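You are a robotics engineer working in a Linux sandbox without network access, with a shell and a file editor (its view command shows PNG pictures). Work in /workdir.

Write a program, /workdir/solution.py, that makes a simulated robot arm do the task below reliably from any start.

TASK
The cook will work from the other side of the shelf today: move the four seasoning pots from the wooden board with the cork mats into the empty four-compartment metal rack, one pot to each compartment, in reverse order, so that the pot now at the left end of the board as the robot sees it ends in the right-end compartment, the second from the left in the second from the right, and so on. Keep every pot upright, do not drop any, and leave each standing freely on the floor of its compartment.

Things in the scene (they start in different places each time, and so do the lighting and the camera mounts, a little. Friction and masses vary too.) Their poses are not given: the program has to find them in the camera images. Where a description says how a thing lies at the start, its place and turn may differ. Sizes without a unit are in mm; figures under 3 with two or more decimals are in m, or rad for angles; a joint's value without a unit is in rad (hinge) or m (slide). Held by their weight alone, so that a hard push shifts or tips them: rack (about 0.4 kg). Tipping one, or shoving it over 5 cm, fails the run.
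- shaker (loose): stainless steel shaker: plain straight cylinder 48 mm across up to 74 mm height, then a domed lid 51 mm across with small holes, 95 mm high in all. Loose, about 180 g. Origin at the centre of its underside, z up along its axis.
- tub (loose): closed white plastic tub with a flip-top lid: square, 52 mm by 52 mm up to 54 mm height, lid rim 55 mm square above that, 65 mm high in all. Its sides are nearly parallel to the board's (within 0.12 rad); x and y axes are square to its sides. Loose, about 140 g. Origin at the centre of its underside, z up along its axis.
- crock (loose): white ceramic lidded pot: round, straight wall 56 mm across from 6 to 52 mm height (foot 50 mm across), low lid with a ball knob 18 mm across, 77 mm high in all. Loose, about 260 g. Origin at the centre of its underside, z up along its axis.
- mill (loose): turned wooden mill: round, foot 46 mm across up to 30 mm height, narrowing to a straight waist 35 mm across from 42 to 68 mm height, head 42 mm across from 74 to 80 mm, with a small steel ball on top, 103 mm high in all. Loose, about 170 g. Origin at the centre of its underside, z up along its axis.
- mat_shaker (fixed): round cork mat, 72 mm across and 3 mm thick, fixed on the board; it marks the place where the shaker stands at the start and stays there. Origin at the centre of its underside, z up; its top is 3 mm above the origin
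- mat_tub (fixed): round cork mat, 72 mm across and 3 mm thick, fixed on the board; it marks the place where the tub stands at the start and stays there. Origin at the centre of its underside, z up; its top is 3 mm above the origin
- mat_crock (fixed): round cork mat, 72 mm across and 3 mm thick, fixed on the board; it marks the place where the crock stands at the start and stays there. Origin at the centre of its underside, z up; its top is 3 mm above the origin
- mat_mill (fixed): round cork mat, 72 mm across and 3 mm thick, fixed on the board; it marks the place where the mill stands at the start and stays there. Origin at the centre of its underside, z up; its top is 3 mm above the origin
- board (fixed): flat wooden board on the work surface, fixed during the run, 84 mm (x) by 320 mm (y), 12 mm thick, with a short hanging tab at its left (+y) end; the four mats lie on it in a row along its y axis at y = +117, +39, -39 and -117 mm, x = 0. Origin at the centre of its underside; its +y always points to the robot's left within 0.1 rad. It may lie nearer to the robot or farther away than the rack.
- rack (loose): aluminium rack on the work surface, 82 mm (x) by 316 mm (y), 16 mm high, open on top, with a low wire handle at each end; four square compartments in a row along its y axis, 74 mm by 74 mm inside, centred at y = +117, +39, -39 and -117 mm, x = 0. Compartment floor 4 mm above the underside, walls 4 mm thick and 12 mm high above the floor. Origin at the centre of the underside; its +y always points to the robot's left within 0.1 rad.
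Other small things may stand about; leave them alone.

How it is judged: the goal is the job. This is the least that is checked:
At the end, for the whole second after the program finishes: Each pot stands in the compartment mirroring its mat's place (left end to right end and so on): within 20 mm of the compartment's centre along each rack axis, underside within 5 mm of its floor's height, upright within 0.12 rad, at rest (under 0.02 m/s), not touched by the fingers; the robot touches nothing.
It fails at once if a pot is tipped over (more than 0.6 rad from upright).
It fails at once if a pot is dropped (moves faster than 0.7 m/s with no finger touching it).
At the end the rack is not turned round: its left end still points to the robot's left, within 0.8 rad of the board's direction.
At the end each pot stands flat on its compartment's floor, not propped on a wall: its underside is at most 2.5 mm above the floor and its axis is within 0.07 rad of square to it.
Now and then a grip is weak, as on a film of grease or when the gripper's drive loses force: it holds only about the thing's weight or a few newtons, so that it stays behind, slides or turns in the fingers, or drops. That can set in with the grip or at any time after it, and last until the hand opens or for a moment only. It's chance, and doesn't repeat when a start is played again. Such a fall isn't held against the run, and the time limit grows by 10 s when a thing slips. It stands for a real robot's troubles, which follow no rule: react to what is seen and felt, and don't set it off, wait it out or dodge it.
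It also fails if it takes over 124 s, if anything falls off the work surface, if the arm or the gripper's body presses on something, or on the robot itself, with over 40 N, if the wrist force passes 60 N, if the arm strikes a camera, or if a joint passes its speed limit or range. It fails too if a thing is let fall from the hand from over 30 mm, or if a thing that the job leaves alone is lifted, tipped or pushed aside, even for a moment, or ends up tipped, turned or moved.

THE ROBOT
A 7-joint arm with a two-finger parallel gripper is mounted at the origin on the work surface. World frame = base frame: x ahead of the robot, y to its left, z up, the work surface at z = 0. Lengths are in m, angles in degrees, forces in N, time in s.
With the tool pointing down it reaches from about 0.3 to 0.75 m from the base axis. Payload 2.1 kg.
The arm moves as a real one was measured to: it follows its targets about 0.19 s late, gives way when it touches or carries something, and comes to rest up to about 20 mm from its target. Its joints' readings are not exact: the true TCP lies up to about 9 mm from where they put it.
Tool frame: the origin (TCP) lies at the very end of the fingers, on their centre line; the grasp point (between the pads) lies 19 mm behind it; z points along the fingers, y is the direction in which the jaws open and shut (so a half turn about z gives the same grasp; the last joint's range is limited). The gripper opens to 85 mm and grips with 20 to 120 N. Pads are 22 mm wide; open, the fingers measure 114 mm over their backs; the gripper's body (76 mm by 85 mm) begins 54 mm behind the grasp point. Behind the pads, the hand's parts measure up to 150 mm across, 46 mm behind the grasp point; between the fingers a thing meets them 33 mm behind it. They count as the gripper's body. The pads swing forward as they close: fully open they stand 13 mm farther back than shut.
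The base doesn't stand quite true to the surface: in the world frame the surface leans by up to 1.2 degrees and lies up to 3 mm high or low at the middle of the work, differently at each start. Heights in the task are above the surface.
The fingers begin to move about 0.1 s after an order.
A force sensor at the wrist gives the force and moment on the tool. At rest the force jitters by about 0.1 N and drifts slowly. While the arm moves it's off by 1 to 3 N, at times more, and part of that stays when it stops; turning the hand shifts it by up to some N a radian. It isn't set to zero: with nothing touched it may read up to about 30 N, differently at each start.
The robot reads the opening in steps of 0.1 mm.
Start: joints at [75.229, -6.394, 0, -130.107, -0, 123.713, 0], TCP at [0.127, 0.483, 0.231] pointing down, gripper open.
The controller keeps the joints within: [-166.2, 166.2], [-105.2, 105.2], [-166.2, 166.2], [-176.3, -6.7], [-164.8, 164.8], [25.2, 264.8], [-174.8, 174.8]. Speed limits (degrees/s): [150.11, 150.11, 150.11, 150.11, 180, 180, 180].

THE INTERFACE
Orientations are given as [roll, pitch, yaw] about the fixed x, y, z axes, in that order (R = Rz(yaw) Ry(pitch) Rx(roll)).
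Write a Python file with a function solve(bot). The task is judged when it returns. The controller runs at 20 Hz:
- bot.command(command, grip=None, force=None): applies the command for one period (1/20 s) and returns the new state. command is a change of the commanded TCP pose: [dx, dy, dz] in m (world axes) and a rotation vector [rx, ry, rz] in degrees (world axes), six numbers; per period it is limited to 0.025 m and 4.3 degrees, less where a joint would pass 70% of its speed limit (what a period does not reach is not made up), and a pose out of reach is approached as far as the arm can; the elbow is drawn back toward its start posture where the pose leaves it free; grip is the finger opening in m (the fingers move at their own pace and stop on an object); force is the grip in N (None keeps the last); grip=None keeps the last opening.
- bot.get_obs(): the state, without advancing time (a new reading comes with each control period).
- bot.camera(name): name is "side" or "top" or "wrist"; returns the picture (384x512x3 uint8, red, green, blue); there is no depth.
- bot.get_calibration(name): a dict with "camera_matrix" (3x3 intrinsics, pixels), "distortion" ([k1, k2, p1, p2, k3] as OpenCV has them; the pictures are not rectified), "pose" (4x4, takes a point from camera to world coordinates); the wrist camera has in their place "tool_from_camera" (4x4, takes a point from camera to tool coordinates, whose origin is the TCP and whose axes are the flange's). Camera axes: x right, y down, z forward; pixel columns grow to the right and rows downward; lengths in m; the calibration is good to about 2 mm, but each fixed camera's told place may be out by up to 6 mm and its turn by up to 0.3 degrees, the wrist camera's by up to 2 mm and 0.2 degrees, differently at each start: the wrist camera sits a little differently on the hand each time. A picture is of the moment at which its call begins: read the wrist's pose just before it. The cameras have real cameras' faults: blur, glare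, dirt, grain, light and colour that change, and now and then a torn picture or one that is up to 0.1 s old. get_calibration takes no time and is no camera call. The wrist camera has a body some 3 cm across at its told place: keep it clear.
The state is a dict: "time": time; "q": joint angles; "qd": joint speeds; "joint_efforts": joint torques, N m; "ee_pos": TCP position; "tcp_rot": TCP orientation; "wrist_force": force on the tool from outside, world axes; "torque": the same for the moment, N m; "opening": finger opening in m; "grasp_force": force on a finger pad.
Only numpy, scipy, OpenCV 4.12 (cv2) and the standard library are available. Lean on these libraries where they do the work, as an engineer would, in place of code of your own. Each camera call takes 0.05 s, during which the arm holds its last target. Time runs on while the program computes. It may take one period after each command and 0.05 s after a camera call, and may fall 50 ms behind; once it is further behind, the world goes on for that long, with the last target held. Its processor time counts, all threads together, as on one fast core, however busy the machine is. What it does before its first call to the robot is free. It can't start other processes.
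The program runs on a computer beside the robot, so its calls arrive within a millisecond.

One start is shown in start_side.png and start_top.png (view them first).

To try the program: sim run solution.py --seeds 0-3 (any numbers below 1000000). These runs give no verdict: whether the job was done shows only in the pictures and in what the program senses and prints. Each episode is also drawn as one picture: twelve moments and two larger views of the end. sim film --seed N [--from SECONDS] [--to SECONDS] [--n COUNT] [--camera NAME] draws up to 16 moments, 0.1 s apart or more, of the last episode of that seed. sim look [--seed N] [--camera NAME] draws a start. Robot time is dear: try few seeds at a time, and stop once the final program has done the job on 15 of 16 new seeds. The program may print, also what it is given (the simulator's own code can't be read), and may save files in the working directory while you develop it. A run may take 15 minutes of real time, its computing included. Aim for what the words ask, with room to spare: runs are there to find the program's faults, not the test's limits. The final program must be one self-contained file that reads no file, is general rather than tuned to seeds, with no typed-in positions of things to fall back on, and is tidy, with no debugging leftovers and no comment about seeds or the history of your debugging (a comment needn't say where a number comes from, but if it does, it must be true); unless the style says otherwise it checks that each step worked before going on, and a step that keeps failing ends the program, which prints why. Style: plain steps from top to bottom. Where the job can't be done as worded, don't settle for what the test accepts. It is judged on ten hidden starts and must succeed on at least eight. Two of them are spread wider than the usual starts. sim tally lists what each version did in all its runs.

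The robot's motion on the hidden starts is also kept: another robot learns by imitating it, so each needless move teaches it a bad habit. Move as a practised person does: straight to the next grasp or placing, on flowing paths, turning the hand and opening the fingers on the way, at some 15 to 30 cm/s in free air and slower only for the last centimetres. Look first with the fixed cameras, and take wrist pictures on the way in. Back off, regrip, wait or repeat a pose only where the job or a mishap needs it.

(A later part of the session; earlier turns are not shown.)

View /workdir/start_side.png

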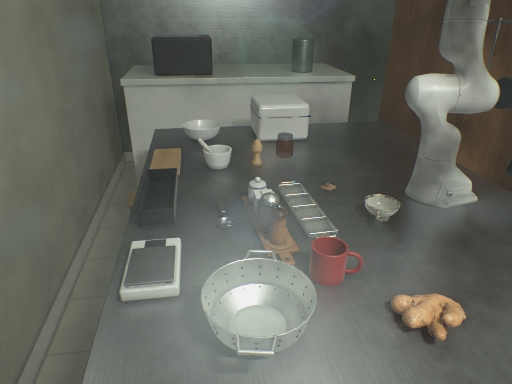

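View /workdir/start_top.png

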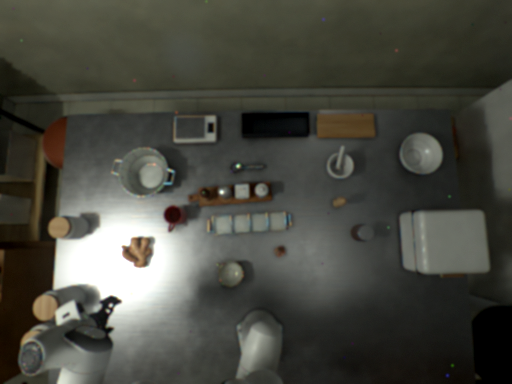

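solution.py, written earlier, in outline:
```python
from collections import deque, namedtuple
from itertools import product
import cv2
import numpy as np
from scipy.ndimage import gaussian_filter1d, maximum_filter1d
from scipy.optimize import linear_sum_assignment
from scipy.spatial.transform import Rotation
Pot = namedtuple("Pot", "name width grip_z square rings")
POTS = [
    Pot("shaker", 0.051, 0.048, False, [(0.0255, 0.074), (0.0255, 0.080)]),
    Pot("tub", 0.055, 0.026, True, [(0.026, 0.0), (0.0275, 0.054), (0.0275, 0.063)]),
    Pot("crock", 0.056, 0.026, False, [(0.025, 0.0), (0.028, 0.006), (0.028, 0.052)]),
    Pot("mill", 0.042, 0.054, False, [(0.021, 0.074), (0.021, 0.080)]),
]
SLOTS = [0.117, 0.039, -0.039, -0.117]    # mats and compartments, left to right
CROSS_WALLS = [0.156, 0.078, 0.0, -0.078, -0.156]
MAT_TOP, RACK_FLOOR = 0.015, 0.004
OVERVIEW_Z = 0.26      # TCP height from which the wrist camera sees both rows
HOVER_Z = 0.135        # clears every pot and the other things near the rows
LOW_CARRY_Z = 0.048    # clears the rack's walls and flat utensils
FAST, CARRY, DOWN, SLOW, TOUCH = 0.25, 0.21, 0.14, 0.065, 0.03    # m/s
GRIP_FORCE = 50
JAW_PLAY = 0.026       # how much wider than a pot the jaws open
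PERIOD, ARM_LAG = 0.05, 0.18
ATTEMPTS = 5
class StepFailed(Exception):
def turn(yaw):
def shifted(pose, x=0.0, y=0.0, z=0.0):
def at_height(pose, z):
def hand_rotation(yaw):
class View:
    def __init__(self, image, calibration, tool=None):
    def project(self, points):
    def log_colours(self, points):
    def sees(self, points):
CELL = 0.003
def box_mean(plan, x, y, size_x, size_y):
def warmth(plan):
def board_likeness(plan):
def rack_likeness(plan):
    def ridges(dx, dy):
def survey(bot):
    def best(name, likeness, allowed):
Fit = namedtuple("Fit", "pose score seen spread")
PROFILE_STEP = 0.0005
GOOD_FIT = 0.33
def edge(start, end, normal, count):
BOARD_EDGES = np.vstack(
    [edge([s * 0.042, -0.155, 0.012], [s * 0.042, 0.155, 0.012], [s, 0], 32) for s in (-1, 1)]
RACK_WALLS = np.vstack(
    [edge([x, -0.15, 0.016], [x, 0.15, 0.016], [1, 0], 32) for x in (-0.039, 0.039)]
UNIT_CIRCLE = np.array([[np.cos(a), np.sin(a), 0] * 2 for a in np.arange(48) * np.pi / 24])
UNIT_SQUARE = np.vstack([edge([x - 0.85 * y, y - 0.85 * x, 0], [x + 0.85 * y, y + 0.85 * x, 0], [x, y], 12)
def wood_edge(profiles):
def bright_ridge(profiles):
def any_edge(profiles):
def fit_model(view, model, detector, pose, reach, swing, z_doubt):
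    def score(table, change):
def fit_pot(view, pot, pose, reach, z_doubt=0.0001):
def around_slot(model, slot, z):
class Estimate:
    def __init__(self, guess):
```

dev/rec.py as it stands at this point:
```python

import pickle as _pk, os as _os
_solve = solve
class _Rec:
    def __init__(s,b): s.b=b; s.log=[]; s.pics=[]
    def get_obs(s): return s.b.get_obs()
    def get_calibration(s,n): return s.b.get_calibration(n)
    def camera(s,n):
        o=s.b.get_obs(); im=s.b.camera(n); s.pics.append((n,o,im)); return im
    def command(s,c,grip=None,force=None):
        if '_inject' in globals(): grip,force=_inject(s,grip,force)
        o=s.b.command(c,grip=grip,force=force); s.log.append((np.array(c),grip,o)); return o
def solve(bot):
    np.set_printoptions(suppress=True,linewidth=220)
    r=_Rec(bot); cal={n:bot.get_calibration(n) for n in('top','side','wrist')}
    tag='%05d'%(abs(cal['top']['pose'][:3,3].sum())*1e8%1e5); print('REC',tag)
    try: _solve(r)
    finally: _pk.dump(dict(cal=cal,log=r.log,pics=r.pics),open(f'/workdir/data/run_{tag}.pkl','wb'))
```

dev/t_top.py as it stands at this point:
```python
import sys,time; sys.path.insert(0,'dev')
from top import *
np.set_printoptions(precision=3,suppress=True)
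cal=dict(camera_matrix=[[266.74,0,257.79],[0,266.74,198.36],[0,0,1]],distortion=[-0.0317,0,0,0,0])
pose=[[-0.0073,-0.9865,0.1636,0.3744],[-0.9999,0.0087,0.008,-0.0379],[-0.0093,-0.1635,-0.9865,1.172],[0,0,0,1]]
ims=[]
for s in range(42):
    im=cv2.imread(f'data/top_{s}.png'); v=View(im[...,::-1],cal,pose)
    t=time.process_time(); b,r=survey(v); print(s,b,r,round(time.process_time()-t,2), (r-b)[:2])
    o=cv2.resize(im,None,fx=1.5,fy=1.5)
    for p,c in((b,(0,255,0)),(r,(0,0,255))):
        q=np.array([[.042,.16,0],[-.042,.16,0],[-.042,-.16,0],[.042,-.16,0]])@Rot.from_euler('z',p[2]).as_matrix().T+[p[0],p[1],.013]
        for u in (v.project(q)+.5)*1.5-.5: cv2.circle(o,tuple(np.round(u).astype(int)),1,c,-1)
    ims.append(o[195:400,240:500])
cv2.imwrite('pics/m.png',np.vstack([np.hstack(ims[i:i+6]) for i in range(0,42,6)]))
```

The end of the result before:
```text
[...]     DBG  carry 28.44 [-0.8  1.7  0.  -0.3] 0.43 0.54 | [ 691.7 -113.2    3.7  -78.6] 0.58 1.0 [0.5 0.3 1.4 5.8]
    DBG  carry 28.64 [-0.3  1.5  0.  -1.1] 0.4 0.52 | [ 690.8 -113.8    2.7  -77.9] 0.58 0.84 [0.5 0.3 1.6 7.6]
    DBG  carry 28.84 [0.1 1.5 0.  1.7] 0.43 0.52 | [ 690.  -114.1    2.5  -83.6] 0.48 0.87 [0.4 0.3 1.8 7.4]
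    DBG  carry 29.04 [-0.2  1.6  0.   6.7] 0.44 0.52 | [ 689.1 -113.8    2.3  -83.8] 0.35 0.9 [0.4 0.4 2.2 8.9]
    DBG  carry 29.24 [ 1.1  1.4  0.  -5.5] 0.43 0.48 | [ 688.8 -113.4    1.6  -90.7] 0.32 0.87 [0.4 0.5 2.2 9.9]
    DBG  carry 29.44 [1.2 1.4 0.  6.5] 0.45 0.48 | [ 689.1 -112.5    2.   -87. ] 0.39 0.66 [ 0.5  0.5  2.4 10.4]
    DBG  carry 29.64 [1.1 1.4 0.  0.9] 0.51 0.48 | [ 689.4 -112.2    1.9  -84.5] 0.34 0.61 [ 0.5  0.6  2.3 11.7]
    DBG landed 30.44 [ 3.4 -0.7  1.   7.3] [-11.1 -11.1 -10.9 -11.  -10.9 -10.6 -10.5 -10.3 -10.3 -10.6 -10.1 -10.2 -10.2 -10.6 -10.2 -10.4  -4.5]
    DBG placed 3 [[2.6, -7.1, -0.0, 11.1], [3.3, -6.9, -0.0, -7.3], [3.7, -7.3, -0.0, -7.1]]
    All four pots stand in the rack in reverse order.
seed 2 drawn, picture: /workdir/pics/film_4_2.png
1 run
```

```bash
cd /workdir; ls -la data/run*; python3 - <<'E'
import pickle,cv2,numpy as np
s=open('dev/rec.py').read().replace("pics=r.pics)","pics=[(n,o,cv2.imencode('.jpg',im,[cv2.IMWRITE_JPEG_QUALITY,97,cv2.IMWRITE_JPEG_SAMPLING_FACTOR,0x111111])[1]) for n,o,im in r.pics])")
open('dev/rec.py','w').write(s)
u=pickle._Unpickler(open('data/run_84468.pkl','rb'))
try: u.load()
except Exception as e: print(repr(e))
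v=list(u.memo.values())
pics=[x for x in v if isinstance(x,tuple) and len(x)==3 and isinstance(x[0],str) and isinstance(x[1],dict)]
log=[x for x in v if isinstance(x,tuple) and len(x)==3 and isinstance(x[2],dict)]
cal=[x for x in v if isinstance(x,dict) and 'wrist' in x][0]
pickle.dump(dict(cal=cal,log=log,pics=[(n,o,cv2.imencode('.png',im)[1]) for n,o,im in pics]),open('data/run_84468.pkl','wb'));print(len(pics))
E
cat > dev/sheet.py <<'E'
import sys,pickle,cv2,numpy as np
d=pickle.load(open(f'data/run_{sys.argv[1]}.pkl','rb')); T=np.array([p[1]['time'] for p in d['pics']]); ims=[]
for t in map(float,sys.argv[2:]):
    i=abs(T-t).argmin(); im=cv2.imdecode(d['pics'][i][2],1)[...,::-1].copy(); cv2.putText(im,'%.2f'%T[i],(5,20),0,.7,(0,255,0),2); ims.append(im)
while len(ims)%3: ims.append(ims[0]*0)
cv2.imwrite('pics/m.png',np.vstack([np.hstack(ims[i:i+3]) for i in range(0,len(ims),3)]))
E
python3 dev/sheet.py 84468 6.1 9.9 11.2 14.4 16.7 19.2 19.6 20.5 22.4 24.0 26.5 29.6
```

View /workdir/pics/m.png

View /workdir/pics/film_4_2.png

```text
-rw-r--r-- 1 agent agent 67108864 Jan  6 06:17 data/run_84468.pkl
EOFError()
113
```

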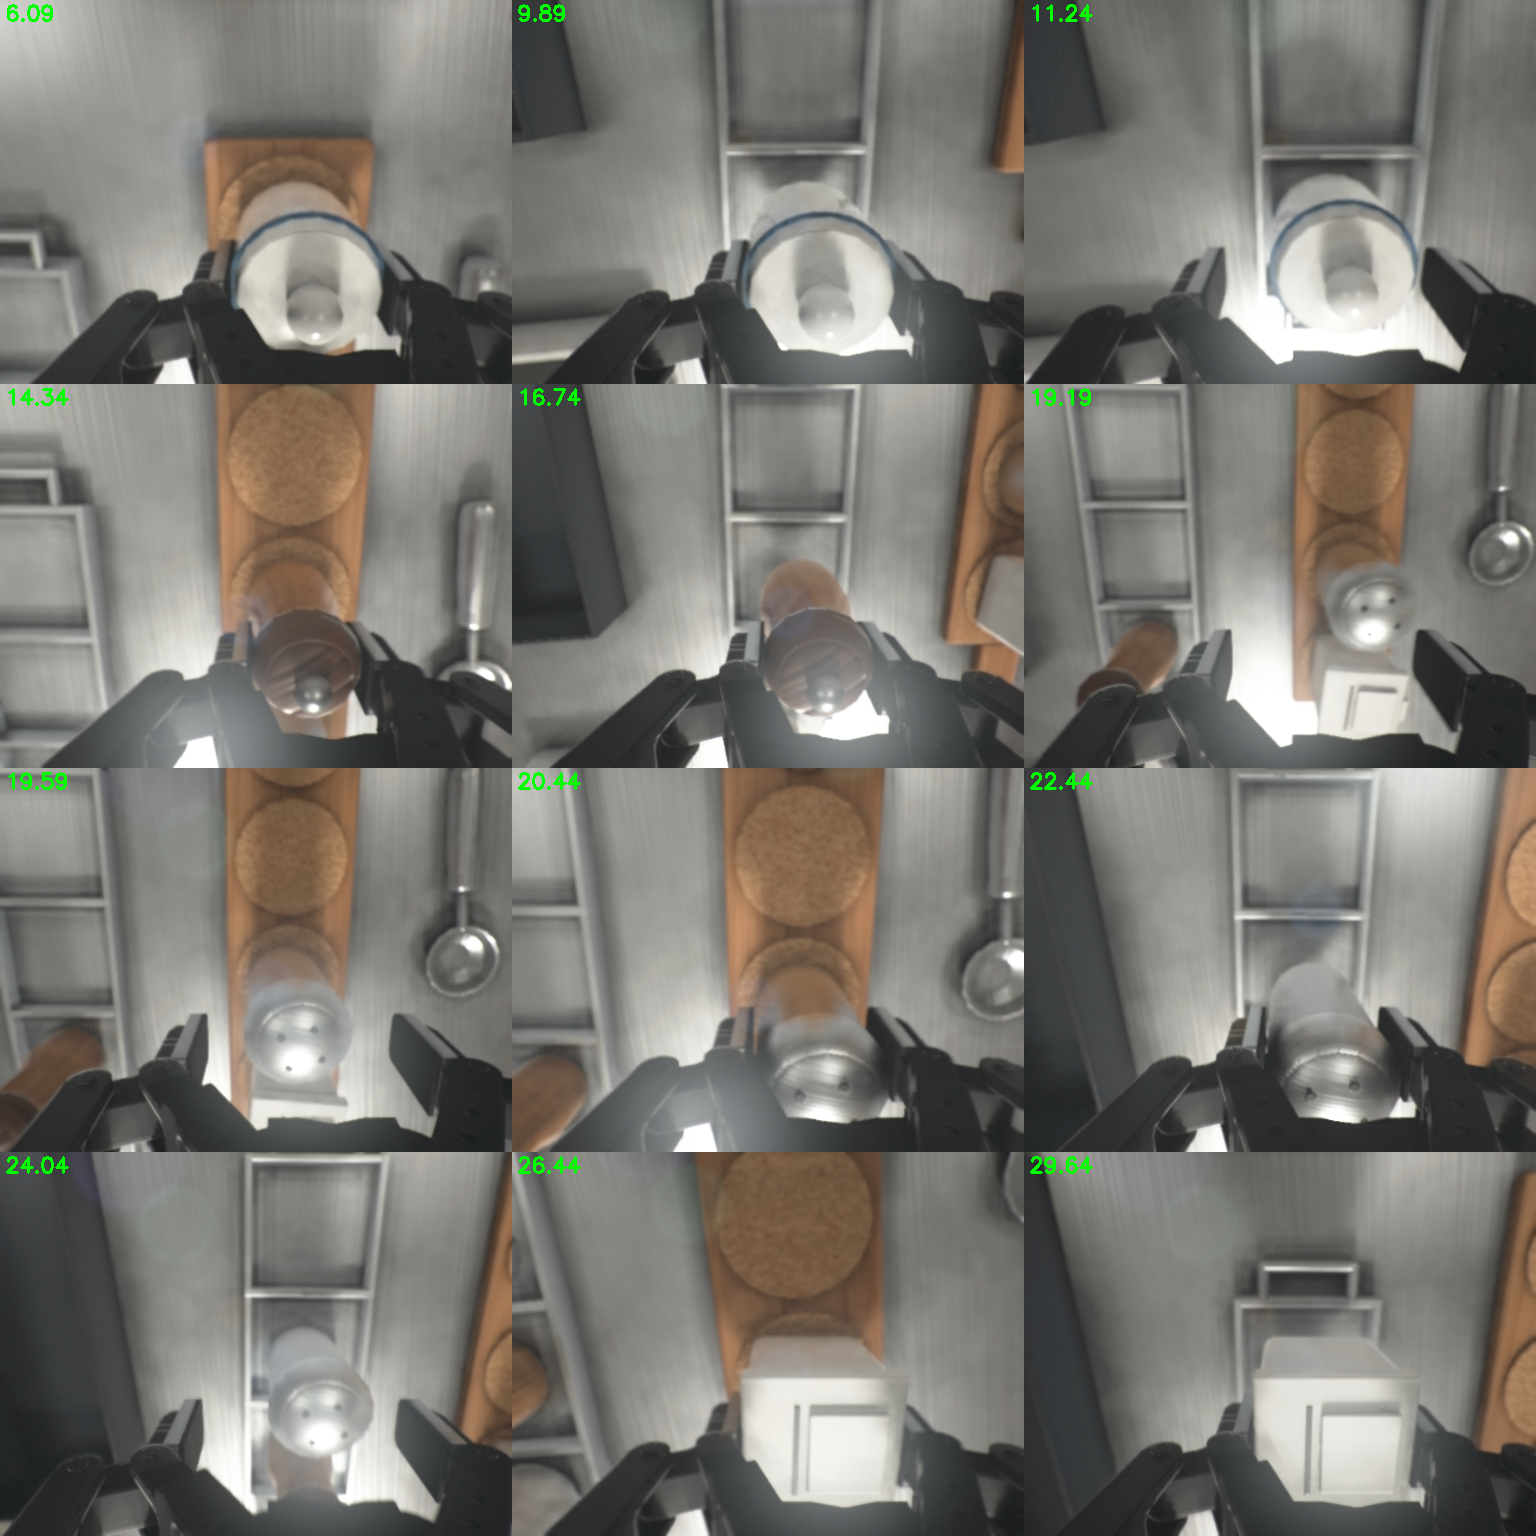

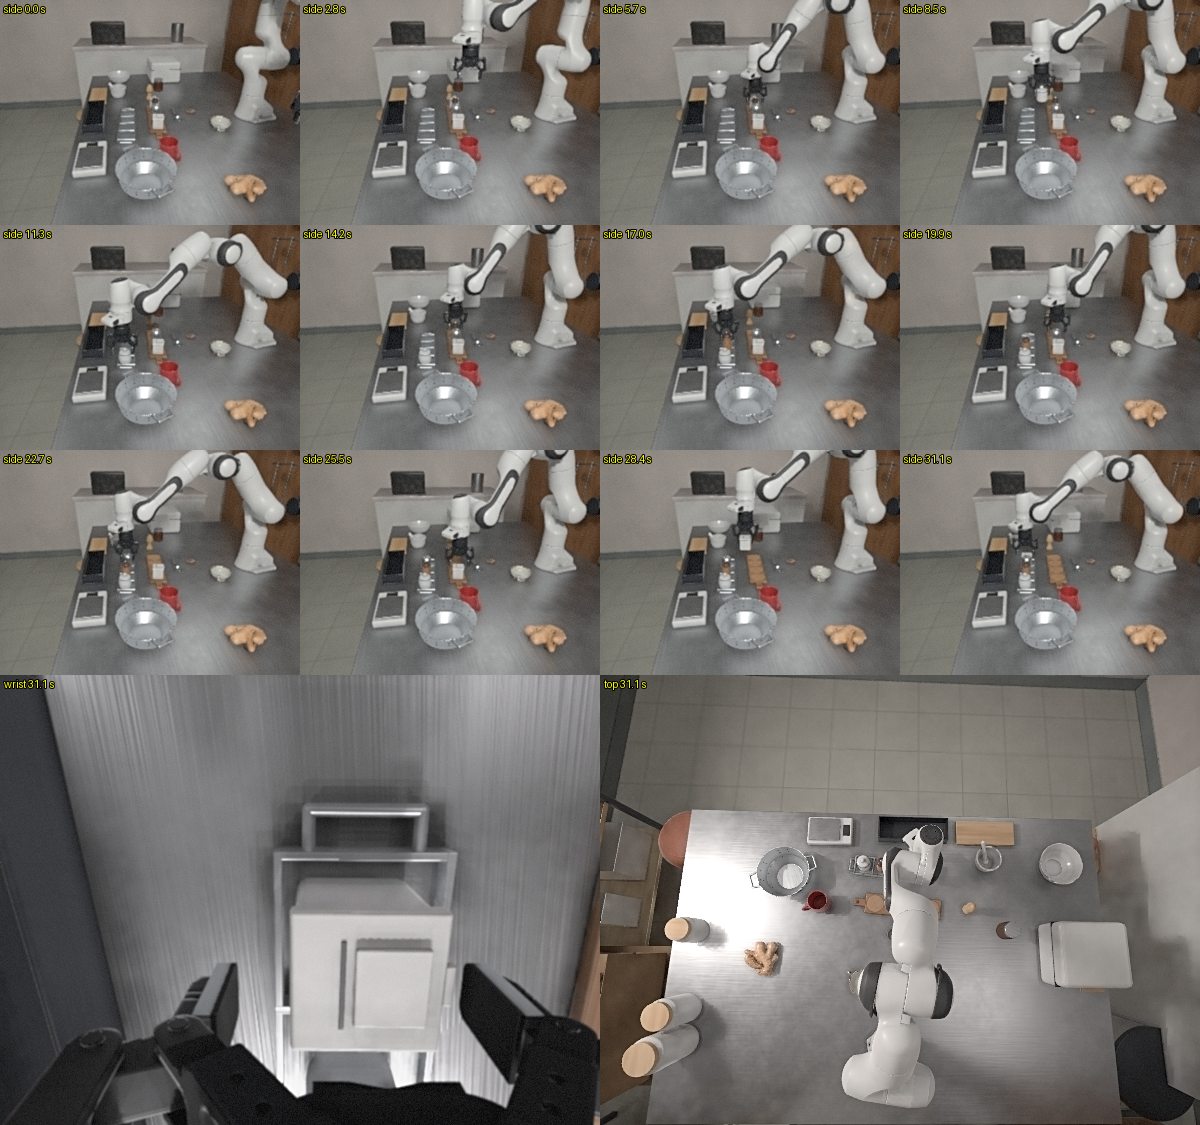

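```bash
cd /workdir; cat > dev/dyn.py <<'E'
import pickle,glob,numpy as np
from scipy.spatial.transform import Rotation as Rot
from scipy.signal import lfilter
np.set_printoptions(precision=3,suppress=True,linewidth=200)
DH=[(0,.333,0),(0,0,-90),(0,.316,90),(.0825,0,90),(-.0825,.384,-90),(0,0,90),(.088,0,90)]
def jac(q,tcp):
    R=np.eye(3);p=np.zeros(3);c=[]
    for (a,d,al),t in zip(DH,q):
        p=p+R[:,0]*a; R=R@Rot.from_euler('XZ',[al,t],degrees=True).as_matrix(); p=p+R[:,2]*d
        c.append(np.r_[np.cross(R[:,2],tcp-p),R[:,2]])
    return np.array(c).T,R.T@(tcp-p)
D=[]
for f in ['data/probe_444.pkl','data/probe_626.pkl','data/run_84468.pkl']:
    d=pickle.load(open(f,'rb'));L=d['log'];O=[l[2] for l in L]
    if 'probe' in f: P=np.array([l[0] for l in L]);R=Rot.from_matrix([l[1] for l in L])
    else:
        P=O[0]['ee_pos']+np.cumsum([l[0][:3] for l in L],0);r=Rot.from_euler('xyz',O[0]['tcp_rot'],degrees=True);R=[]
        for l in L: r=Rot.from_rotvec(l[0][3:],degrees=True)*r;R.append(r)
        R=Rot.concatenate(R)
    e=np.c_[P-[o['ee_pos'] for o in O],(R*Rot.from_euler('xyz',[o['tcp_rot'] for o in O],degrees=True).inv()).as_rotvec()]
    J=np.array([jac(o['q'],o['ee_pos'])[0] for o in O]);print(jac(O[50]['q'],O[50]['ee_pos'])[1])
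    t=np.array([o['time'] for o in O]);q=np.radians([o['q'] for o in O]);qd=np.radians([o['qd'] for o in O])
    D.append((e,J,qd,np.gradient(qd,t,axis=0),np.array([o['grasp_force'] for o in O])))
e,J,qd,qdd,gf=[np.concatenate(x) for x in zip(*D)]
ok=gf<1
e,J,qd,qdd=e[ok],J[ok],qd[ok],qdd[ok]
W=np.array([1,1,1,.25,.25,.25]);v=np.einsum('nij,nj->ni',J,qd);a=np.einsum('nij,nj->ni',J,qdd)
def reg(name,*F):
    A=np.concatenate(F,2);x=np.linalg.lstsq((A*W[:,None]).reshape(-1,A.shape[2]),(e*W).ravel(),rcond=None)[0]
    print(name,(e-A@x).std(0)*1000,'\n   ',x)
I=np.tile(np.eye(6),(len(e),1,1))
reg('lag',v[...,None],a[...,None],I)
for s in(.005,.02):
  S=np.tanh(qd/s)
  reg('joint',J*qd[:,None],J*S[:,None]*.01,a[...,None],I)
  for kx in(400,750):
    Kq=np.diag([40,30,50,25,35,25,10.]);Kx=np.diag([kx]*3+[15]*3)
    C=J@np.linalg.inv(Kq+J.transpose(0,2,1)@Kx@J);CJ=C@J.transpose(0,2,1)
    reg('droid%d'%kx,C*qd[:,None],C*S[:,None],CJ[...,:3]@v[:,:3,None],CJ[...,3:]@v[:,3:,None],v[...,None],a[...,None],I)
E
python3 dev/dyn.py
cat > dev/t_cl.py <<'E'
import sys,pickle; sys.path.insert(0,'.')
from solution import *
d=pickle.load(open('data/probe_444.pkl','rb'))
class B:
    def camera(s,n): return im[...,::-1]
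    def get_calibration(s,n): return d['cal'][n]
ims=[]
for s in range(42):
    im=cv2.imread(f'data/top_{s}.png'); b,r,c=survey(B()); v=View(im,d['cal']['top']); o=cv2.resize(im,None,fx=1.5,fy=1.5)
    for P,col in((np.c_[c,np.full(len(c),.013)],(255,0,255)),(np.array([shifted(p,y=y,z=.013)[:3] for p in(b,r) for y in SLOTS]),(0,255,0))):
        for u in (v.project(P)+.5)*1.5-.5: cv2.circle(o,tuple(np.round(u).astype(int)),1,col,-1)
    ims.append(o[195:400,240:500])
cv2.imwrite('pics/m.png',np.vstack([np.hstack(ims[i:i+6]) for i in range(0,42,6)]))
E
python3 dev/t_cl.py
```

View /workdir/pics/m.png

```text
[ 0.   -0.    0.28]
[ 0.   -0.    0.28]
[ 0.   -0.    0.28]
lag [ 6.294  3.724  3.63  10.734 16.317 12.033] 
    [ 0.195  0.019 -0.002 -0.     0.003 -0.004 -0.007 -0.   ]
joint [ 4.945  2.778  4.017  9.663 13.656  9.173] 
    [ 0.152  0.228  0.178  0.234  0.128  0.251  0.173  0.208  0.35   0.223  0.392  1.12   1.222  1.349  0.018 -0.002 -0.001  0.003 -0.003 -0.005 -0.003]
droid400 [ 4.212  2.795  3.212  8.428 12.765  9.48 ] 
    [-3.436  1.698  1.697  4.676 -0.532 -1.45   0.268  0.609  1.054  0.768  0.742  0.774  0.859  0.379 -0.126 -0.837  0.165  0.019 -0.002 -0.001  0.003 -0.004 -0.006 -0.003]
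droid750 [ 4.559  2.962  3.214  8.905 13.718  9.533] 
    [-8.095  1.004 -1.028  4.011 -1.073 -2.487  0.083  0.761  1.332  0.864  0.808  0.769  0.831  0.387  0.482 -1.177  0.181  0.019 -0.002 -0.001  0.003 -0.003 -0.006 -0.003]
joint [ 4.926  2.686  4.064  9.643 13.818  9.178] 
    [ 0.148  0.226  0.176  0.234  0.085  0.235  0.164  0.288  0.422  0.285  0.445  1.725  1.71   1.758  0.017 -0.002 -0.001  0.003 -0.002 -0.005 -0.004]
droid400 [ 4.225  2.784  3.227  8.683 13.309  9.43 ] 
    [-3.738  1.319  1.64   4.711 -3.031 -2.384  0.093  0.704  1.225  0.88   0.777  1.126  1.087  0.471  0.217 -0.774  0.163  0.019 -0.001 -0.001  0.003 -0.004 -0.006 -0.003]
droid750 [ 4.576  2.954  3.231  9.172 14.232  9.485] 
    [-8.893  0.432 -0.505  4.043 -3.465 -3.401 -0.113  0.933  1.546  0.892  0.83   1.113  1.059  0.482  0.655 -1.126  0.18   0.019 -0.002 -0.001  0.003 -0.003 -0.006 -0.003]
```

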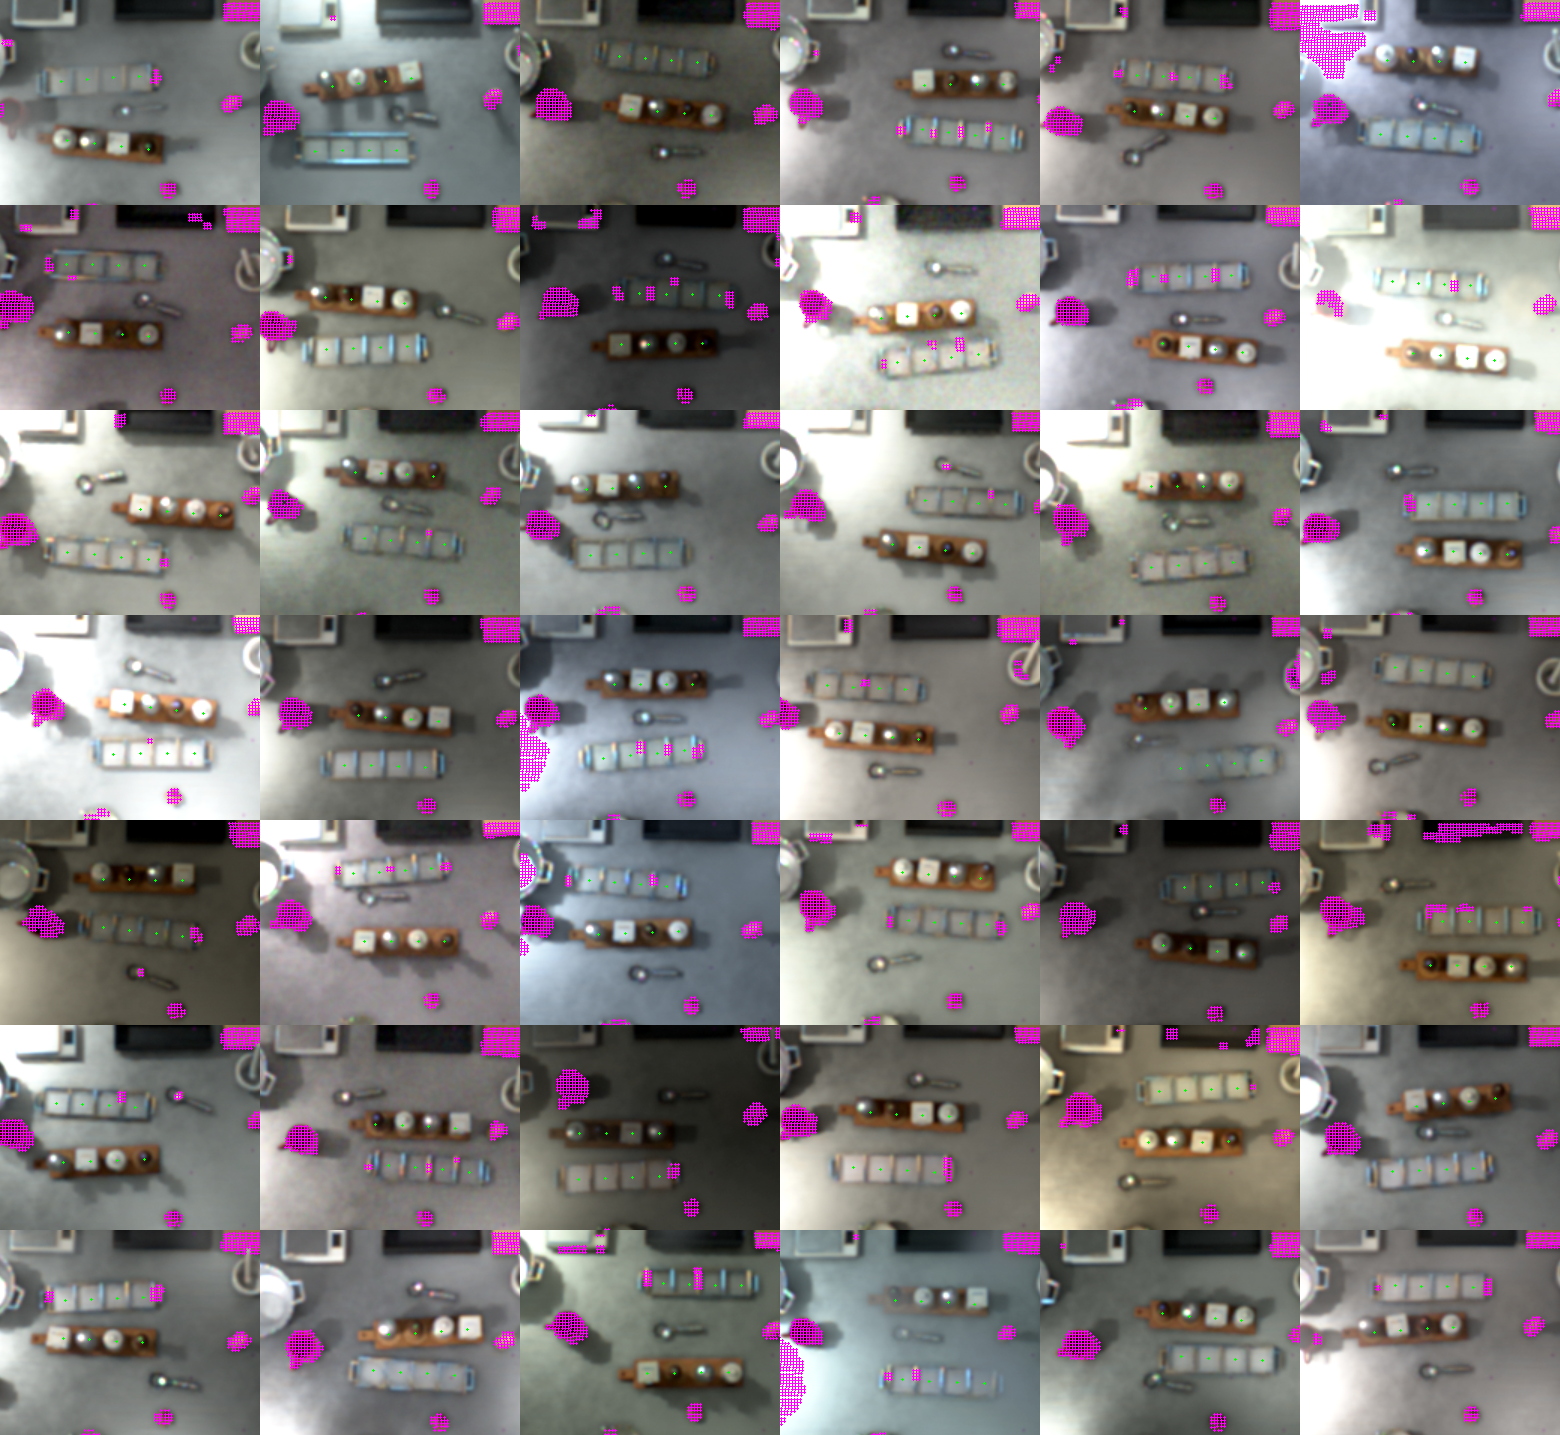

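```bash
cd /workdir; cat >> dev/dyn.py <<'E'
np.set_printoptions(precision=1)
for p,o,ee in zip(P,O,D[-1][0]):
    if 9.6<o['time']<12.2 or 17.3<o['time']<20.6: print('%.2f'%o['time'],p*1000,o['ee_pos']*1000,np.degrees(ee[3:]),o['tcp_rot'],o['qd'],o['wrist_force'],'%.1f %.0f'%(o['opening']*1000,o['grasp_force']))
E
python3 dev/dyn.py | tail -n +18
```

```text
9.64 [721.5 122.1  72.2] [705.7 124.5  84.6] [-0.8 -1.8 -1. ] [-178.5    0.4   85.1] [-0.4 17.1 -0.4  2.5 -0.1 13.7  0.1] [  0.4  -3.4 -12.4] 54.5 54
9.69 [722.5 121.8  69.2] [706.6 124.2  76.5] [-0.7 -1.9 -1. ] [-178.5    0.4   85.1] [-0.4 15.  -0.4  2.9  0.1 12.9  0. ] [  0.2  -2.9 -12.4] 54.5 54
9.79 [723.5 121.6  62.8] [708.9 123.6  64.9] [-0.7 -1.9 -0.9] [-178.7    0.4   85. ] [-0.5  9.8 -0.3  3.5 -0.1  8.4 -0. ] [ -0.2  -2.7 -12.3] 54.5 54
9.84 [724.1 121.5  59.8] [709.9 123.4  61.3] [-0.7 -2.  -0.9] [-178.8    0.4   85. ] [-0.4  7.  -0.3  3.1 -0.1  6.   0. ] [ -0.2  -2.5 -12. ] 54.5 54
9.89 [724.7 121.4  56.8] [711.1 123.3  58.8] [-0.6 -2.  -0.9] [-178.9    0.4   85. ] [-0.4  5.5 -0.2  2.   0.1  6.9 -0. ] [ -0.1  -2.5 -11.9] 54.5 54
9.99 [725.  121.3  50.6] [713.1 123.1  54.9] [-0.7 -1.8 -0.8] [-179.3    0.3   84.9] [-0.3  3.7 -0.3  0.1  0.   6.4 -0.1] [ -0.2  -2.3 -11. ] 54.5 54
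10.04 [725.1 121.3  47.8] [713.7 123.   53.1] [-0.7 -1.8 -0.8] [-179.4    0.3   84.9] [-0.2  3.2 -0.1 -0.1  0.1  5.2 -0. ] [ -0.4  -2.1 -10.8] 54.5 54
10.09 [725.1 121.3  45.3] [714.3 122.9  51.3] [-0.7 -1.7 -0.8] [-179.5    0.2   84.9] [-0.2  3.9 -0.1  0.   0.1  6.5 -0. ] [  0.1  -2.6 -10.9] 54.5 54
10.14 [725.  121.4  43.2] [714.9 122.9  49.2] [-0.7 -1.6 -0.8] [-179.6    0.2   84.9] [-0.1  4.4 -0.   0.   0.1  6.8  0. ] [ -0.1  -2.4 -11.1] 54.5 54
10.19 [724.8 121.4  41.3] [715.4 123.   46.7] [-0.6 -1.6 -0.7] [-179.7    0.2   84.9] [ 0.1  4.9  0.1 -0.  -0.   6.8  0.1] [ -0.4  -2.7 -11.1] 54.5 54
10.24 [724.6 121.4  39.7] [715.8 123.1  44.1] [-0.6 -1.5 -0.7] [-179.8    0.2   84.9] [ 0.1  5.   0.   0.1  0.1  6.5 -0. ] [ -0.4  -2.9 -11. ] 54.5 54
10.29 [724.3 121.4  38.1] [716.1 123.1  41.5] [-0.6 -1.5 -0.7] [-179.9    0.1   84.9] [-0.1  4.8 -0.   0.1  0.   6.   0.1] [  0.   -2.7 -11.5] 54.5 54
10.34 [724.  121.4  36.5] [716.2 123.2  38.9] [-0.6 -1.5 -0.7] [-179.9    0.1   84.9] [ 0.   4.4 -0.  -0.1  0.1  5.4 -0. ] [ -0.2  -2.3 -11.2] 54.5 54
10.39 [723.6 121.4  34.9] [716.3 123.2  36.6] [-0.6 -1.4 -0.7] [-179.9    0.1   84.9] [-0.1  4.  -0.   0.1  0.1  4.7  0. ] [ -0.5  -2.3 -11.2] 54.5 54
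10.44 [723.3 121.4  33.4] [716.4 123.2  34.5] [-0.6 -1.4 -0.7] [-180.     0.1   84.9] [ 0.1  3.5 -0.  -0.   0.   4.1 -0. ] [ -0.1  -2.4 -11.4] 54.5 54
10.49 [722.9 121.3  31.9] [716.5 123.2  32.8] [-0.6 -1.4 -0.6] [-180.     0.1   84.9] [ 0.1  3.  -0.  -0.1  0.   3.5  0. ] [ -0.5  -2.5 -11.5] 54.5 54
10.54 [722.5 121.3  30.5] [716.6 123.2  31.2] [-0.6 -1.4 -0.6] [180.    0.1  84.9] [-0.   2.7  0.   0.1  0.1  3.3  0. ] [ -0.2  -2.3 -11.5] 54.5 54
10.59 [722.1 121.3  29. ] [716.7 123.2  29.8] [-0.6 -1.3 -0.6] [180.    0.1  84.9] [ 0.1  2.4 -0.1 -0.1  0.1  2.9  0. ] [ -0.2  -2.4 -11.2] 54.5 54
10.64 [721.6 121.3  27.5] [716.7 123.2  28.6] [-0.6 -1.3 -0.6] [179.9   0.1  84.9] [-0.   1.6 -0.2  0.3 -1.3  2.8 -0.2] [-2.8 -3.6 -1.4] 54.5 56
10.69 [724.3 121.4  32.7] [717.4 123.3  28.6] [-0.6 -1.2 -0.7] [179.8   0.   84.9] [-0.   0.6  0.  -0.1 -0.8  1.8 -0.1] [  0.4  -2.  -10. ] 54.5 54
10.74 [724.3 121.4  32.7] [717.6 123.3  28.5] [-0.6 -1.1 -0.7] [179.8   0.   84.9] [ 0.1  0.1  0.  -0.1 -0.1  0.6  0.1] [-0.1 -2.2 -9.5] 54.5 55
10.79 [724.3 121.4  32.7] [717.6 123.3  28.6] [-0.6 -1.1 -0.7] [179.8   0.   84.9] [-0.1 -0.4  0.1  0.2 -0.   0.1  0. ] [-0.1 -2.4 -9.3] 60.3 0
10.84 [724.3 121.4  32.7] [717.8 123.3  28.7] [-0.6 -1.1 -0.7] [179.7   0.   84.9] [-0.1 -0.2  0.1  0.2  0.   0.   0. ] [-0.2 -2.6 -9.3] 67.4 0
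10.94 [724.3 121.4  34.5] [718.  123.4  29. ] [-0.6 -1.1 -0.7] [179.7   0.   84.9] [-0.1 -0.1  0.   0.1 -0.   0.1 -0. ] [-0.2 -2.5 -9.1] 80.7 0
10.99 [724.1 121.4  38. ] [718.1 123.4  29. ] [-0.6 -1.  -0.7] [179.7   0.   84.9] [ 0.1  0.   0.   0.2  0.1  0.1 -0. ] [ 0.  -2.6 -9.4] 82.0 0
11.04 [724.  121.4  44.2] [718.3 123.4  29.2] [-0.6 -1.  -0.7] [179.7   0.   84.9] [ 0.1  0.   0.   0.8  0.1 -0.1  0.1] [-0.2 -2.4 -9.5] 82.0 0
11.14 [724.  121.4  64.1] [719.9 123.7  30.8] [-0.6 -0.8 -0.7] [179.5  -0.   84.9] [-0.  -0.6 -0.   2.9 -0.1  0.1  0.1] [-0.4 -2.3 -9.8] 82.0 0
11.19 [723.7 121.3  76.3] [721.3 123.9  32.7] [-0.7 -0.5 -0.7] [179.3  -0.1  84.9] [-0.  -2.1 -0.   2.7 -0.   0.1 -0. ] [ -0.5  -2.5 -10. ] 82.0 0
11.24 [723.2 121.2  88.8] [723.3 124.3  36.4] [-0.7 -0.1 -0.7] [179.   -0.2  84.9] [ 0.1 -6.   0.1  3.5  0.  -2.8 -0.1] [ -0.4  -2.7 -10.7] 82.0 0
11.34 [722.5 121.1 112.8] [726.7 124.8  51.6] [-0.8  0.4 -0.7] [178.6  -0.3  84.9] [  0.2 -14.6  -0.1   5.3   0.1 -17.5  -0.1] [ -0.4  -2.2 -10.5] 82.0 0
11.39 [721.1 120.7 122.9] [727.9 125.   62.1] [-0.8  0.6 -0.7] [178.5  -0.3  84.9] [ -0.  -16.8   0.1   4.7  -0.1 -20.8   0. ] [ -0.2  -3.  -10.4] 82.0 0
11.44 [718.7 119.3 130.6] [728.1 125.   74.1] [-0.8  0.8 -0.7] [178.6  -0.3  84.9] [ -0.  -19.6  -0.    6.6   0.1 -27.8   0.1] [  0.3  -2.4 -10.1] 82.0 0
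11.54 [710.9 111.6 138.2] [727.6 124.8 101.4] [-0.8  0.8 -0.6] [178.7  -0.2  84.9] [ -0.2 -22.7  -0.1   2.1   0.2 -24.5  -0. ] [ 0.4 -2.9 -8.3] 69.6 0
11.59 [704.1 104.7 139.2] [727.  124.3 113.9] [-0.8  1.  -0.6] [178.6  -0.2  84.9] [ -0.6 -20.5  -0.2  -0.    0.1 -19.5  -0. ] [ 0.3 -1.8 -8.6] 68.1 0
11.64 [696.3  96.2 139.5] [726.1 123.  124.4] [-0.8  1.2 -0.5] [178.6  -0.2  84.8] [ -1.9 -20.2  -0.9  -6.2  -0.  -12.    0.2] [ 0.1 -1.5 -8.1] 68.0 0
11.74 [679.9  77.4 139.6] [721.5 115.6 137. ] [-0.8  1.5  0.1] [178.5  -0.2  84.3] [ -5.9 -20.9  -1.5 -24.4   0.   -0.1  -0.4] [ 0.3 -1.3 -7.2] 68.0 0
11.79 [671.6  67.8 139.3] [716.9 109.7 139.2] [-0.7  1.4  0.5] [178.7  -0.1  84. ] [ -7.4 -19.5  -1.3 -27.9  -0.1   0.1  -5.1] [ 0.4 -1.3 -7.3] 68.0 0
11.84 [663.3  58.3 138.8] [710.2 101.9 139. ] [-0.5  1.   0.8] [179.3   0.2  83.9] [ -9.8 -22.6  -2.7 -38.   -0.2   2.5 -11.5] [ 0.7 -1.8 -8.4] 68.0 0
11.94 [647.   39.3 138.2] [694.4  81.1 135.6] [-0.2  0.   1. ] [-179.7    0.6   84. ] [-13.9 -24.6  -2.7 -45.   -0.   11.9 -16.4] [ 0.3 -2.9 -8.8] 68.0 0
11.99 [638.6  29.7 138.2] [687.   70.4 133.8] [-0.  -0.4  1.1] [-179.4    0.7   84. ] [-13.9 -23.4  -2.2 -42.4   0.   13.7 -16.9] [-0.1 -2.4 -8.7] 68.0 0
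12.04 [630.3  20.1 138.3] [679.6  59.5 132.2] [ 0.1 -0.6  1.2] [-179.2    0.8   84.1] [-14.2 -26.2  -3.3 -47.5  -0.   18.2 -20.4] [ 0.2 -1.7 -9.4] 68.0 0
12.14 [614.    1.2 138.7] [663.2  36.5 129.7] [ 0.3 -1.   1.1] [-179.     0.9   84.4] [-14.8 -28.3  -3.3 -47.4  -0.   17.  -19.8] [ -0.3  -2.9 -10.4] 68.0 0
12.19 [605.7  -8.4 139.5] [654.9  26.1 129.5] [ 0.4 -1.2  1.2] [-178.9    0.9   84.5] [-13.5 -27.1  -2.8 -43.1   0.1  15.  -18.9] [ 0.6 -3.3 -9.2] 68.0 0
17.34 [714.7  41.5  64.4] [702.7  44.9  64. ] [-0.9 -1.9 -0.6] [-178.9    0.2   85.1] [-0.   3.6 -0.3  0.  -0.1  6.3  0. ] [ -0.2  -1.9 -11.4] 39.9 51
17.39 [715.1  41.5  62.9] [703.4  44.9  62.5] [-0.9 -1.9 -0.6] [-179.1    0.2   85.1] [-0.   3.1 -0.1 -0.  -0.   5.9 -0. ] [ -0.2  -2.2 -11.4] 39.9 51
17.44 [715.3  41.6  61.5] [704.1  44.9  61.1] [-0.9 -1.8 -0.6] [-179.2    0.2   85.1] [-0.   2.8 -0.   0.1 -0.   5.7 -0.1] [ -0.3  -2.4 -12. ] 39.9 51
17.49 [715.5  41.7  60.1] [704.9  45.   59.9] [-0.9 -1.8 -0.5] [-179.3    0.1   85.1] [0.  2.5 0.1 0.  0.  5.3 0. ] [ -0.1  -2.6 -11.6] 39.9 51
17.54 [715.5  41.7  58.7] [705.5  45.   58.7] [-0.9 -1.7 -0.5] [-179.5    0.1   85.1] [ 0.   2.4 -0.  -0.1  0.   4.9 -0. ] [ -0.1  -2.2 -11.3] 39.9 51
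17.59 [715.5  41.8  57.2] [706.2  45.1  57.7] [-0.9 -1.6 -0.5] [-179.6    0.1   85.1] [ 0.   1.   0.1  0.4 -0.1  3.8 -0.1] [-3.1 -2.4 -0.1] 39.9 51
17.64 [716.3  41.5  62.6] [706.9  45.1  57.8] [-0.9 -1.5 -0.7] [-179.8    0.1   85.1] [ 0.   0.6 -0.  -0.  -0.1  3.   0. ] [ -0.4  -2.5 -10.8] 39.9 51
17.69 [716.3  41.5  62.6] [707.5  45.1  57.7] [-0.9 -1.4 -0.7] [-179.9    0.1   85.1] [-0.1 -0.  -0.   0.   0.   1.7 -0.1] [-0.5 -2.4 -9.6] 39.9 51
17.74 [716.3  41.5  62.6] [707.8  45.1  57.9] [-0.9 -1.4 -0.7] [-179.9    0.1   85.1] [ 0.   0.1 -0.1  0.8 -0.   0.5 -0.1] [-0.4 -2.7 -9.4] 45.8 0
17.79 [716.3  41.5  62.6] [708.3  45.1  58.3] [-0.9 -1.3 -0.7] [-180.     0.    85.1] [ 0.1  0.  -0.1  1.3  0.   0.  -0.1] [-0.5 -2.5 -9.2] 53.1 0
17.89 [716.3  41.5  64.4] [709.4  45.   59.3] [-0.9 -1.2 -0.6] [179.9   0.   85.1] [ 0.  -0.  -0.1  1.   0.  -0.  -0. ] [-0.3 -2.4 -9.2] 67.2 0
17.94 [716.   41.5  67.7] [709.7  44.9  59.7] [-0.9 -1.1 -0.6] [179.8   0.   85.1] [-0.   0.  -0.1  0.9 -0.  -0.1 -0.1] [-0.3 -2.5 -9.3] 68.0 0
17.99 [715.7  41.6  73.7] [710.1  44.9  60. ] [-0.9 -1.  -0.6] [179.8   0.   85.1] [-0.  -0.  -0.1  1.1 -0.1 -0.   0. ] [-0.4 -2.5 -9.3] 68.0 0
18.09 [715.7  41.6  93.5] [711.8  45.   61.7] [-0.9 -0.8 -0.6] [179.6  -0.   85.1] [-0.1 -0.1 -0.1  3.3  0.   0.   0. ] [-0.2 -2.3 -9.4] 68.0 0
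18.14 [715.2  41.6 105.4] [713.3  45.1  63.4] [-0.9 -0.6 -0.6] [179.4  -0.   85.1] [ 0.  -1.2  0.   3.5  0.  -0.1  0.1] [ -0.2  -2.2 -10.5] 68.0 0
18.19 [714.3  41.5 116.7] [715.4  45.2  66.7] [-0.9 -0.2 -0.6] [179.1  -0.1  85.1] [-0.  -4.5 -0.   5.2  0.1 -3.5  0. ] [  0.3  -2.7 -10.8] 68.0 0
18.29 [708.7  39.9 132.8] [718.7  45.4  81.1] [-0.9  0.3 -0.6] [178.7  -0.1  85.1] [ -0.  -13.   -0.1   6.8   0.  -17.3   0.1] [ 0.1 -2.  -9.9] 73.8 0
18.34 [701.5  37.8 137. ] [719.7  45.4  90.8] [-0.9  0.6 -0.6] [178.6  -0.1  85.1] [  0.  -15.9  -0.    4.    0.  -17.5  -0. ] [ 1.4 -2.8 -9.9] 76.9 0
18.39 [692.1  34.8 138.9] [719.7  45.2 101.3] [-0.9  0.8 -0.5] [178.5  -0.1  85.1] [ -0.  -19.7  -0.4  -0.   -0.2 -19.3   0.1] [ -0.1  -3.2 -10.3] 77.0 0
18.49 [669.7  27.1 139.7] [716.9  43.6 121.7] [-0.9  1.1 -0.3] [178.4  -0.1  85. ] [ -0.8 -23.9  -1.  -13.   -0.   -8.8   0. ] [ 0.7 -1.7 -8.6] 77.0 0
18.54 [657.7  22.9 139.9] [714.1  42.1 129.5] [-0.8  1.3 -0.2] [178.3  -0.1  84.9] [ -1.4 -24.3  -0.9 -21.   -0.1  -0.7  -0. ] [ 0.9 -1.3 -8.1] 77.0 0
18.59 [645.7  18.7 140.2] [708.7  39.9 134.4] [-0.8  1.4  0.1] [178.4  -0.   84.7] [ -2.7 -28.2  -1.1 -34.6  -0.   -0.5   0. ] [ 1.2 -1.7 -8.1] 77.0 0
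18.69 [622.1  10.4 140.2] [688.4  32.7 137. ] [-0.6  0.5  0.7] [179.5   0.2  84.3] [ -4.9 -31.2  -1.2 -48.   -0.    4.4  -1.9] [ 0.3 -2.7 -8. ] 77.0 0
18.74 [610.1   6.1 140. ] [677.8  28.6 136.8] [-0.6 -0.   1. ] [-180.     0.3   84.1] [ -5.1 -29.4  -1.  -47.2   0.1   9.7  -4.2] [ 0.9 -1.2 -8.9] 77.0 0
18.79 [598.1   1.9 139.7] [667.3  24.3 136.1] [-0.5 -0.3  1.2] [-179.6    0.4   84.1] [ -5.5 -32.2  -1.5 -54.1  -0.   16.6  -7.5] [ 1.  -1.4 -8.5] 77.0 0
18.89 [574.7  -6.3 139.6] [644.3  14.6 133.5] [-0.4 -0.8  1.3] [-179.2    0.5   84.3] [ -6.4 -34.   -1.7 -56.9   0.   18.5  -9.7] [ -0.1  -2.5 -10.3] 77.0 0
18.94 [563.9 -10.1 139.6] [632.9  10.  132.6] [-0.3 -1.1  1.5] [-179.     0.5   84.4] [ -6.  -32.4  -1.6 -52.3   0.   17.1  -9.6] [ 0.1 -1.8 -9.6] 77.0 0
18.99 [554.8 -13.3 139.1] [621.6   5.5 131.9] [-0.3 -1.3  1.5] [-178.9    0.5   84.5] [ -6.  -35.1  -2.1 -56.4   0.   20.2 -11.5] [  1.   -1.7 -10. ] 77.0 0
19.09 [544.2 -16.9 134. ] [597.6  -3.6 131. ] [-0.2 -1.5  1.3] [-178.8    0.5   84.9] [ -6.  -35.2  -2.2 -53.3  -0.   17.2 -10.9] [ -0.9  -3.5 -10.6] 77.0 0
19.14 [542.2 -17.6 129.4] [586.5  -7.4 131.2] [-0.2 -1.7  1.3] [-178.8    0.5   85. ] [ -5.  -31.5  -1.7 -46.1   0.   15.2  -9. ] [-0.5 -3.2 -9.4] 77.0 0
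19.19 [541.3 -17.8 123.5] [577.  -10.5 131.2] [-0.1 -1.7  1.3] [-178.9    0.5   85.1] [ -4.2 -27.8  -1.6 -42.8  -0.1  18.1  -8.4] [-0.9 -3.  -8.4] 77.0 0
19.29 [540.8 -17.8 109.9] [562.1 -14.2 128.5] [-0.1 -1.5  1.1] [-179.3    0.5   85.4] [ -2.3 -15.2  -0.2 -30.8  -0.1  18.9  -4.6] [-1.1 -3.2 -8.9] 77.0 0
19.34 [539.5 -17.6 103.4] [556.7 -14.9 125.8] [-0.1 -1.5  1.1] [-179.4    0.4   85.5] [ -0.8  -8.2  -0.  -23.6  -0.1  18.5  -2.7] [-1.5 -3.  -8.5] 77.0 0
19.39 [537.7 -17.4  97.7] [553.4 -14.9 121.9] [-0.  -1.3  1. ] [-179.6    0.4   85.6] [  0.1  -1.    0.2 -19.6  -0.1  23.5  -1.7] [-0.8 -2.4 -8.5] 77.0 0
19.49 [536.  -17.2  88.8] [548.1 -14.8 110.5] [ 0.  -1.   0.9] [-179.9    0.4   85.7] [  0.1   4.4   0.1 -15.9  -0.2  21.1  -1.2] [-0.4 -2.5 -9.7] 77.0 0
19.54 [534.8 -17.   85.2] [545.5 -14.7 104.7] [ 0.1 -1.   0.8] [-179.9    0.4   85.8] [ -0.    5.7   0.  -12.2  -0.1  17.9  -0.9] [-0.5 -2.3 -9.7] 77.0 0
19.59 [534.1 -16.8  81.8] [543.5 -14.7  99.1] [ 0.1 -1.   0.8] [-180.     0.4   85.8] [ -0.    7.   -0.  -10.3   0.1  18.1  -0.9] [-0.6 -2.5 -9.6] 77.0 0
19.69 [533.7 -16.7  75.2] [540.4 -14.6  88.8] [ 0.2 -1.   0.7] [-180.     0.4   85.9] [ 0.   7.4 -0.1 -6.   0.1 12.5 -0.5] [ -0.6  -2.9 -10. ] 77.0 0
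19.74 [533.6 -16.5  71.9] [539.2 -14.7  84.6] [ 0.2 -1.1  0.6] [-179.9    0.4   85.9] [ 0.   6.9  0.1 -3.9 -0.  10.1 -0.2] [-0.6 -2.1 -9.7] 77.0 0
19.79 [533.8 -16.3  68.9] [538.7 -14.6  81. ] [ 0.3 -1.1  0.6] [-179.9    0.4   86. ] [ 0.   6.9  0.1 -2.9 -0.2 10.4 -0.2] [-0.5 -2.4 -9.2] 77.0 0
19.84 [534.  -16.1  66.5] [538.4 -14.7  77.7] [ 0.3 -1.1  0.6] [-179.9    0.4   86. ] [-0.   7.1  0.  -2.2  0.1  9.6 -0.1] [-0.5 -2.7 -9.2] 77.0 0
19.89 [534.2 -16.   64.8] [538.3 -14.6  74.5] [ 0.4 -1.1  0.5] [-180.     0.4   86. ] [ 0.1  7.2  0.  -1.3 -0.1  8.5 -0. ] [-0.8 -2.2 -9.5] 77.0 0
19.94 [534.5 -15.8  63.8] [538.2 -14.7  71.6] [ 0.4 -1.1  0.5] [-180.     0.4   86. ] [-0.   6.8  0.1 -0.5  0.   7.3 -0.1] [-0.2 -2.1 -9.6] 77.0 0
19.99 [534.8 -15.6  63.1] [538.3 -14.7  68.9] [ 0.5 -1.1  0.5] [-180.     0.4   86. ] [-0.   6.3 -0.1 -0.   0.   6.4 -0.1] [-0.2 -2.7 -9.5] 77.0 0
20.04 [535.1 -15.5  62.5] [538.3 -14.7  66.6] [ 0.5 -1.1  0.4] [-180.     0.4   86. ] [-0.   5.4  0.2 -0.  -0.   5.1  0. ] [-0.4 -2.4 -9.5] 77.0 0
20.09 [535.3 -15.3  62. ] [538.3 -14.7  64.7] [ 0.6 -1.1  0.4] [-179.9    0.4   86. ] [-0.1  4.2 -0.  -0.   0.   3.9  0. ] [-0.4 -2.2 -9.5] 77.0 0
20.14 [535.6 -15.1  61.4] [538.3 -14.7  63.2] [ 0.6 -1.1  0.4] [-179.9    0.4   86. ] [-0.   3.1  0.  -0.   0.4  2.9  0.1] [-0.1 -2.2 -9.4] 77.0 0
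20.19 [535.9 -14.9  60.9] [538.3 -14.7  62.2] [ 0.7 -1.2  0.4] [-179.9    0.4   86. ] [-0.   2.1  0.  -0.   0.8  2.1 -0.1] [-0.2 -2.3 -9.5] 77.0 0
20.24 [535.9 -14.9  60.9] [538.3 -14.6  61.5] [ 0.6 -1.2  0.4] [-179.9    0.4   85.9] [-0.1  1.4  0.1 -0.   1.2  1.6 -0.3] [-0.2 -2.3 -9.6] 77.0 0
20.29 [535.9 -14.9  60.9] [538.4 -14.5  61.1] [ 0.6 -1.1  0.4] [-179.9    0.4   85.9] [-0.1  0.9  0.1 -0.   1.   1.  -0.5] [-0.3 -2.6 -9.5] 71.2 0
20.34 [535.9 -14.9  60.9] [538.5 -14.4  60.9] [ 0.6 -1.1  0.4] [-179.9    0.3   85.9] [ 0.   0.4  0.1 -0.1  0.5  0.5 -0.1] [-0.2 -2.6 -9.4] 64.3 0
20.39 [535.9 -14.9  60.9] [538.6 -14.4  60.9] [ 0.6 -1.1  0.4] [-180.     0.3   85.9] [0.1 0.1 0.  0.5 0.2 1.8 0. ] [ 1.  -2.4 -8.6] 57.0 0
20.44 [535.9 -14.9  60.9] [539.3 -14.4  61.1] [ 0.6 -1.   0.4] [179.9   0.3  85.9] [-0.1 -1.4 -0.1 -0.   0.   0.7 -0.3] [-5.4 -2.6  9.6] 49.5 31
20.54 [535.9 -14.9  61.4] [539.6 -14.4  61.5] [ 0.6 -0.9  0.4] [179.8   0.3  85.9] [-0.2  0.1 -0.1  0.2  0.2 -0.  -0.1] [-0.5 -3.  -8.2] 49.0 52
20.59 [536.  -14.8  62. ] [539.6 -14.5  61.5] [ 0.6 -0.9  0.4] [179.8   0.3  85.9] [-0.2  0.1  0.  -0.1  0.1  0.  -0.1] [-0.3 -2.9 -8.1] 49.0 52
```

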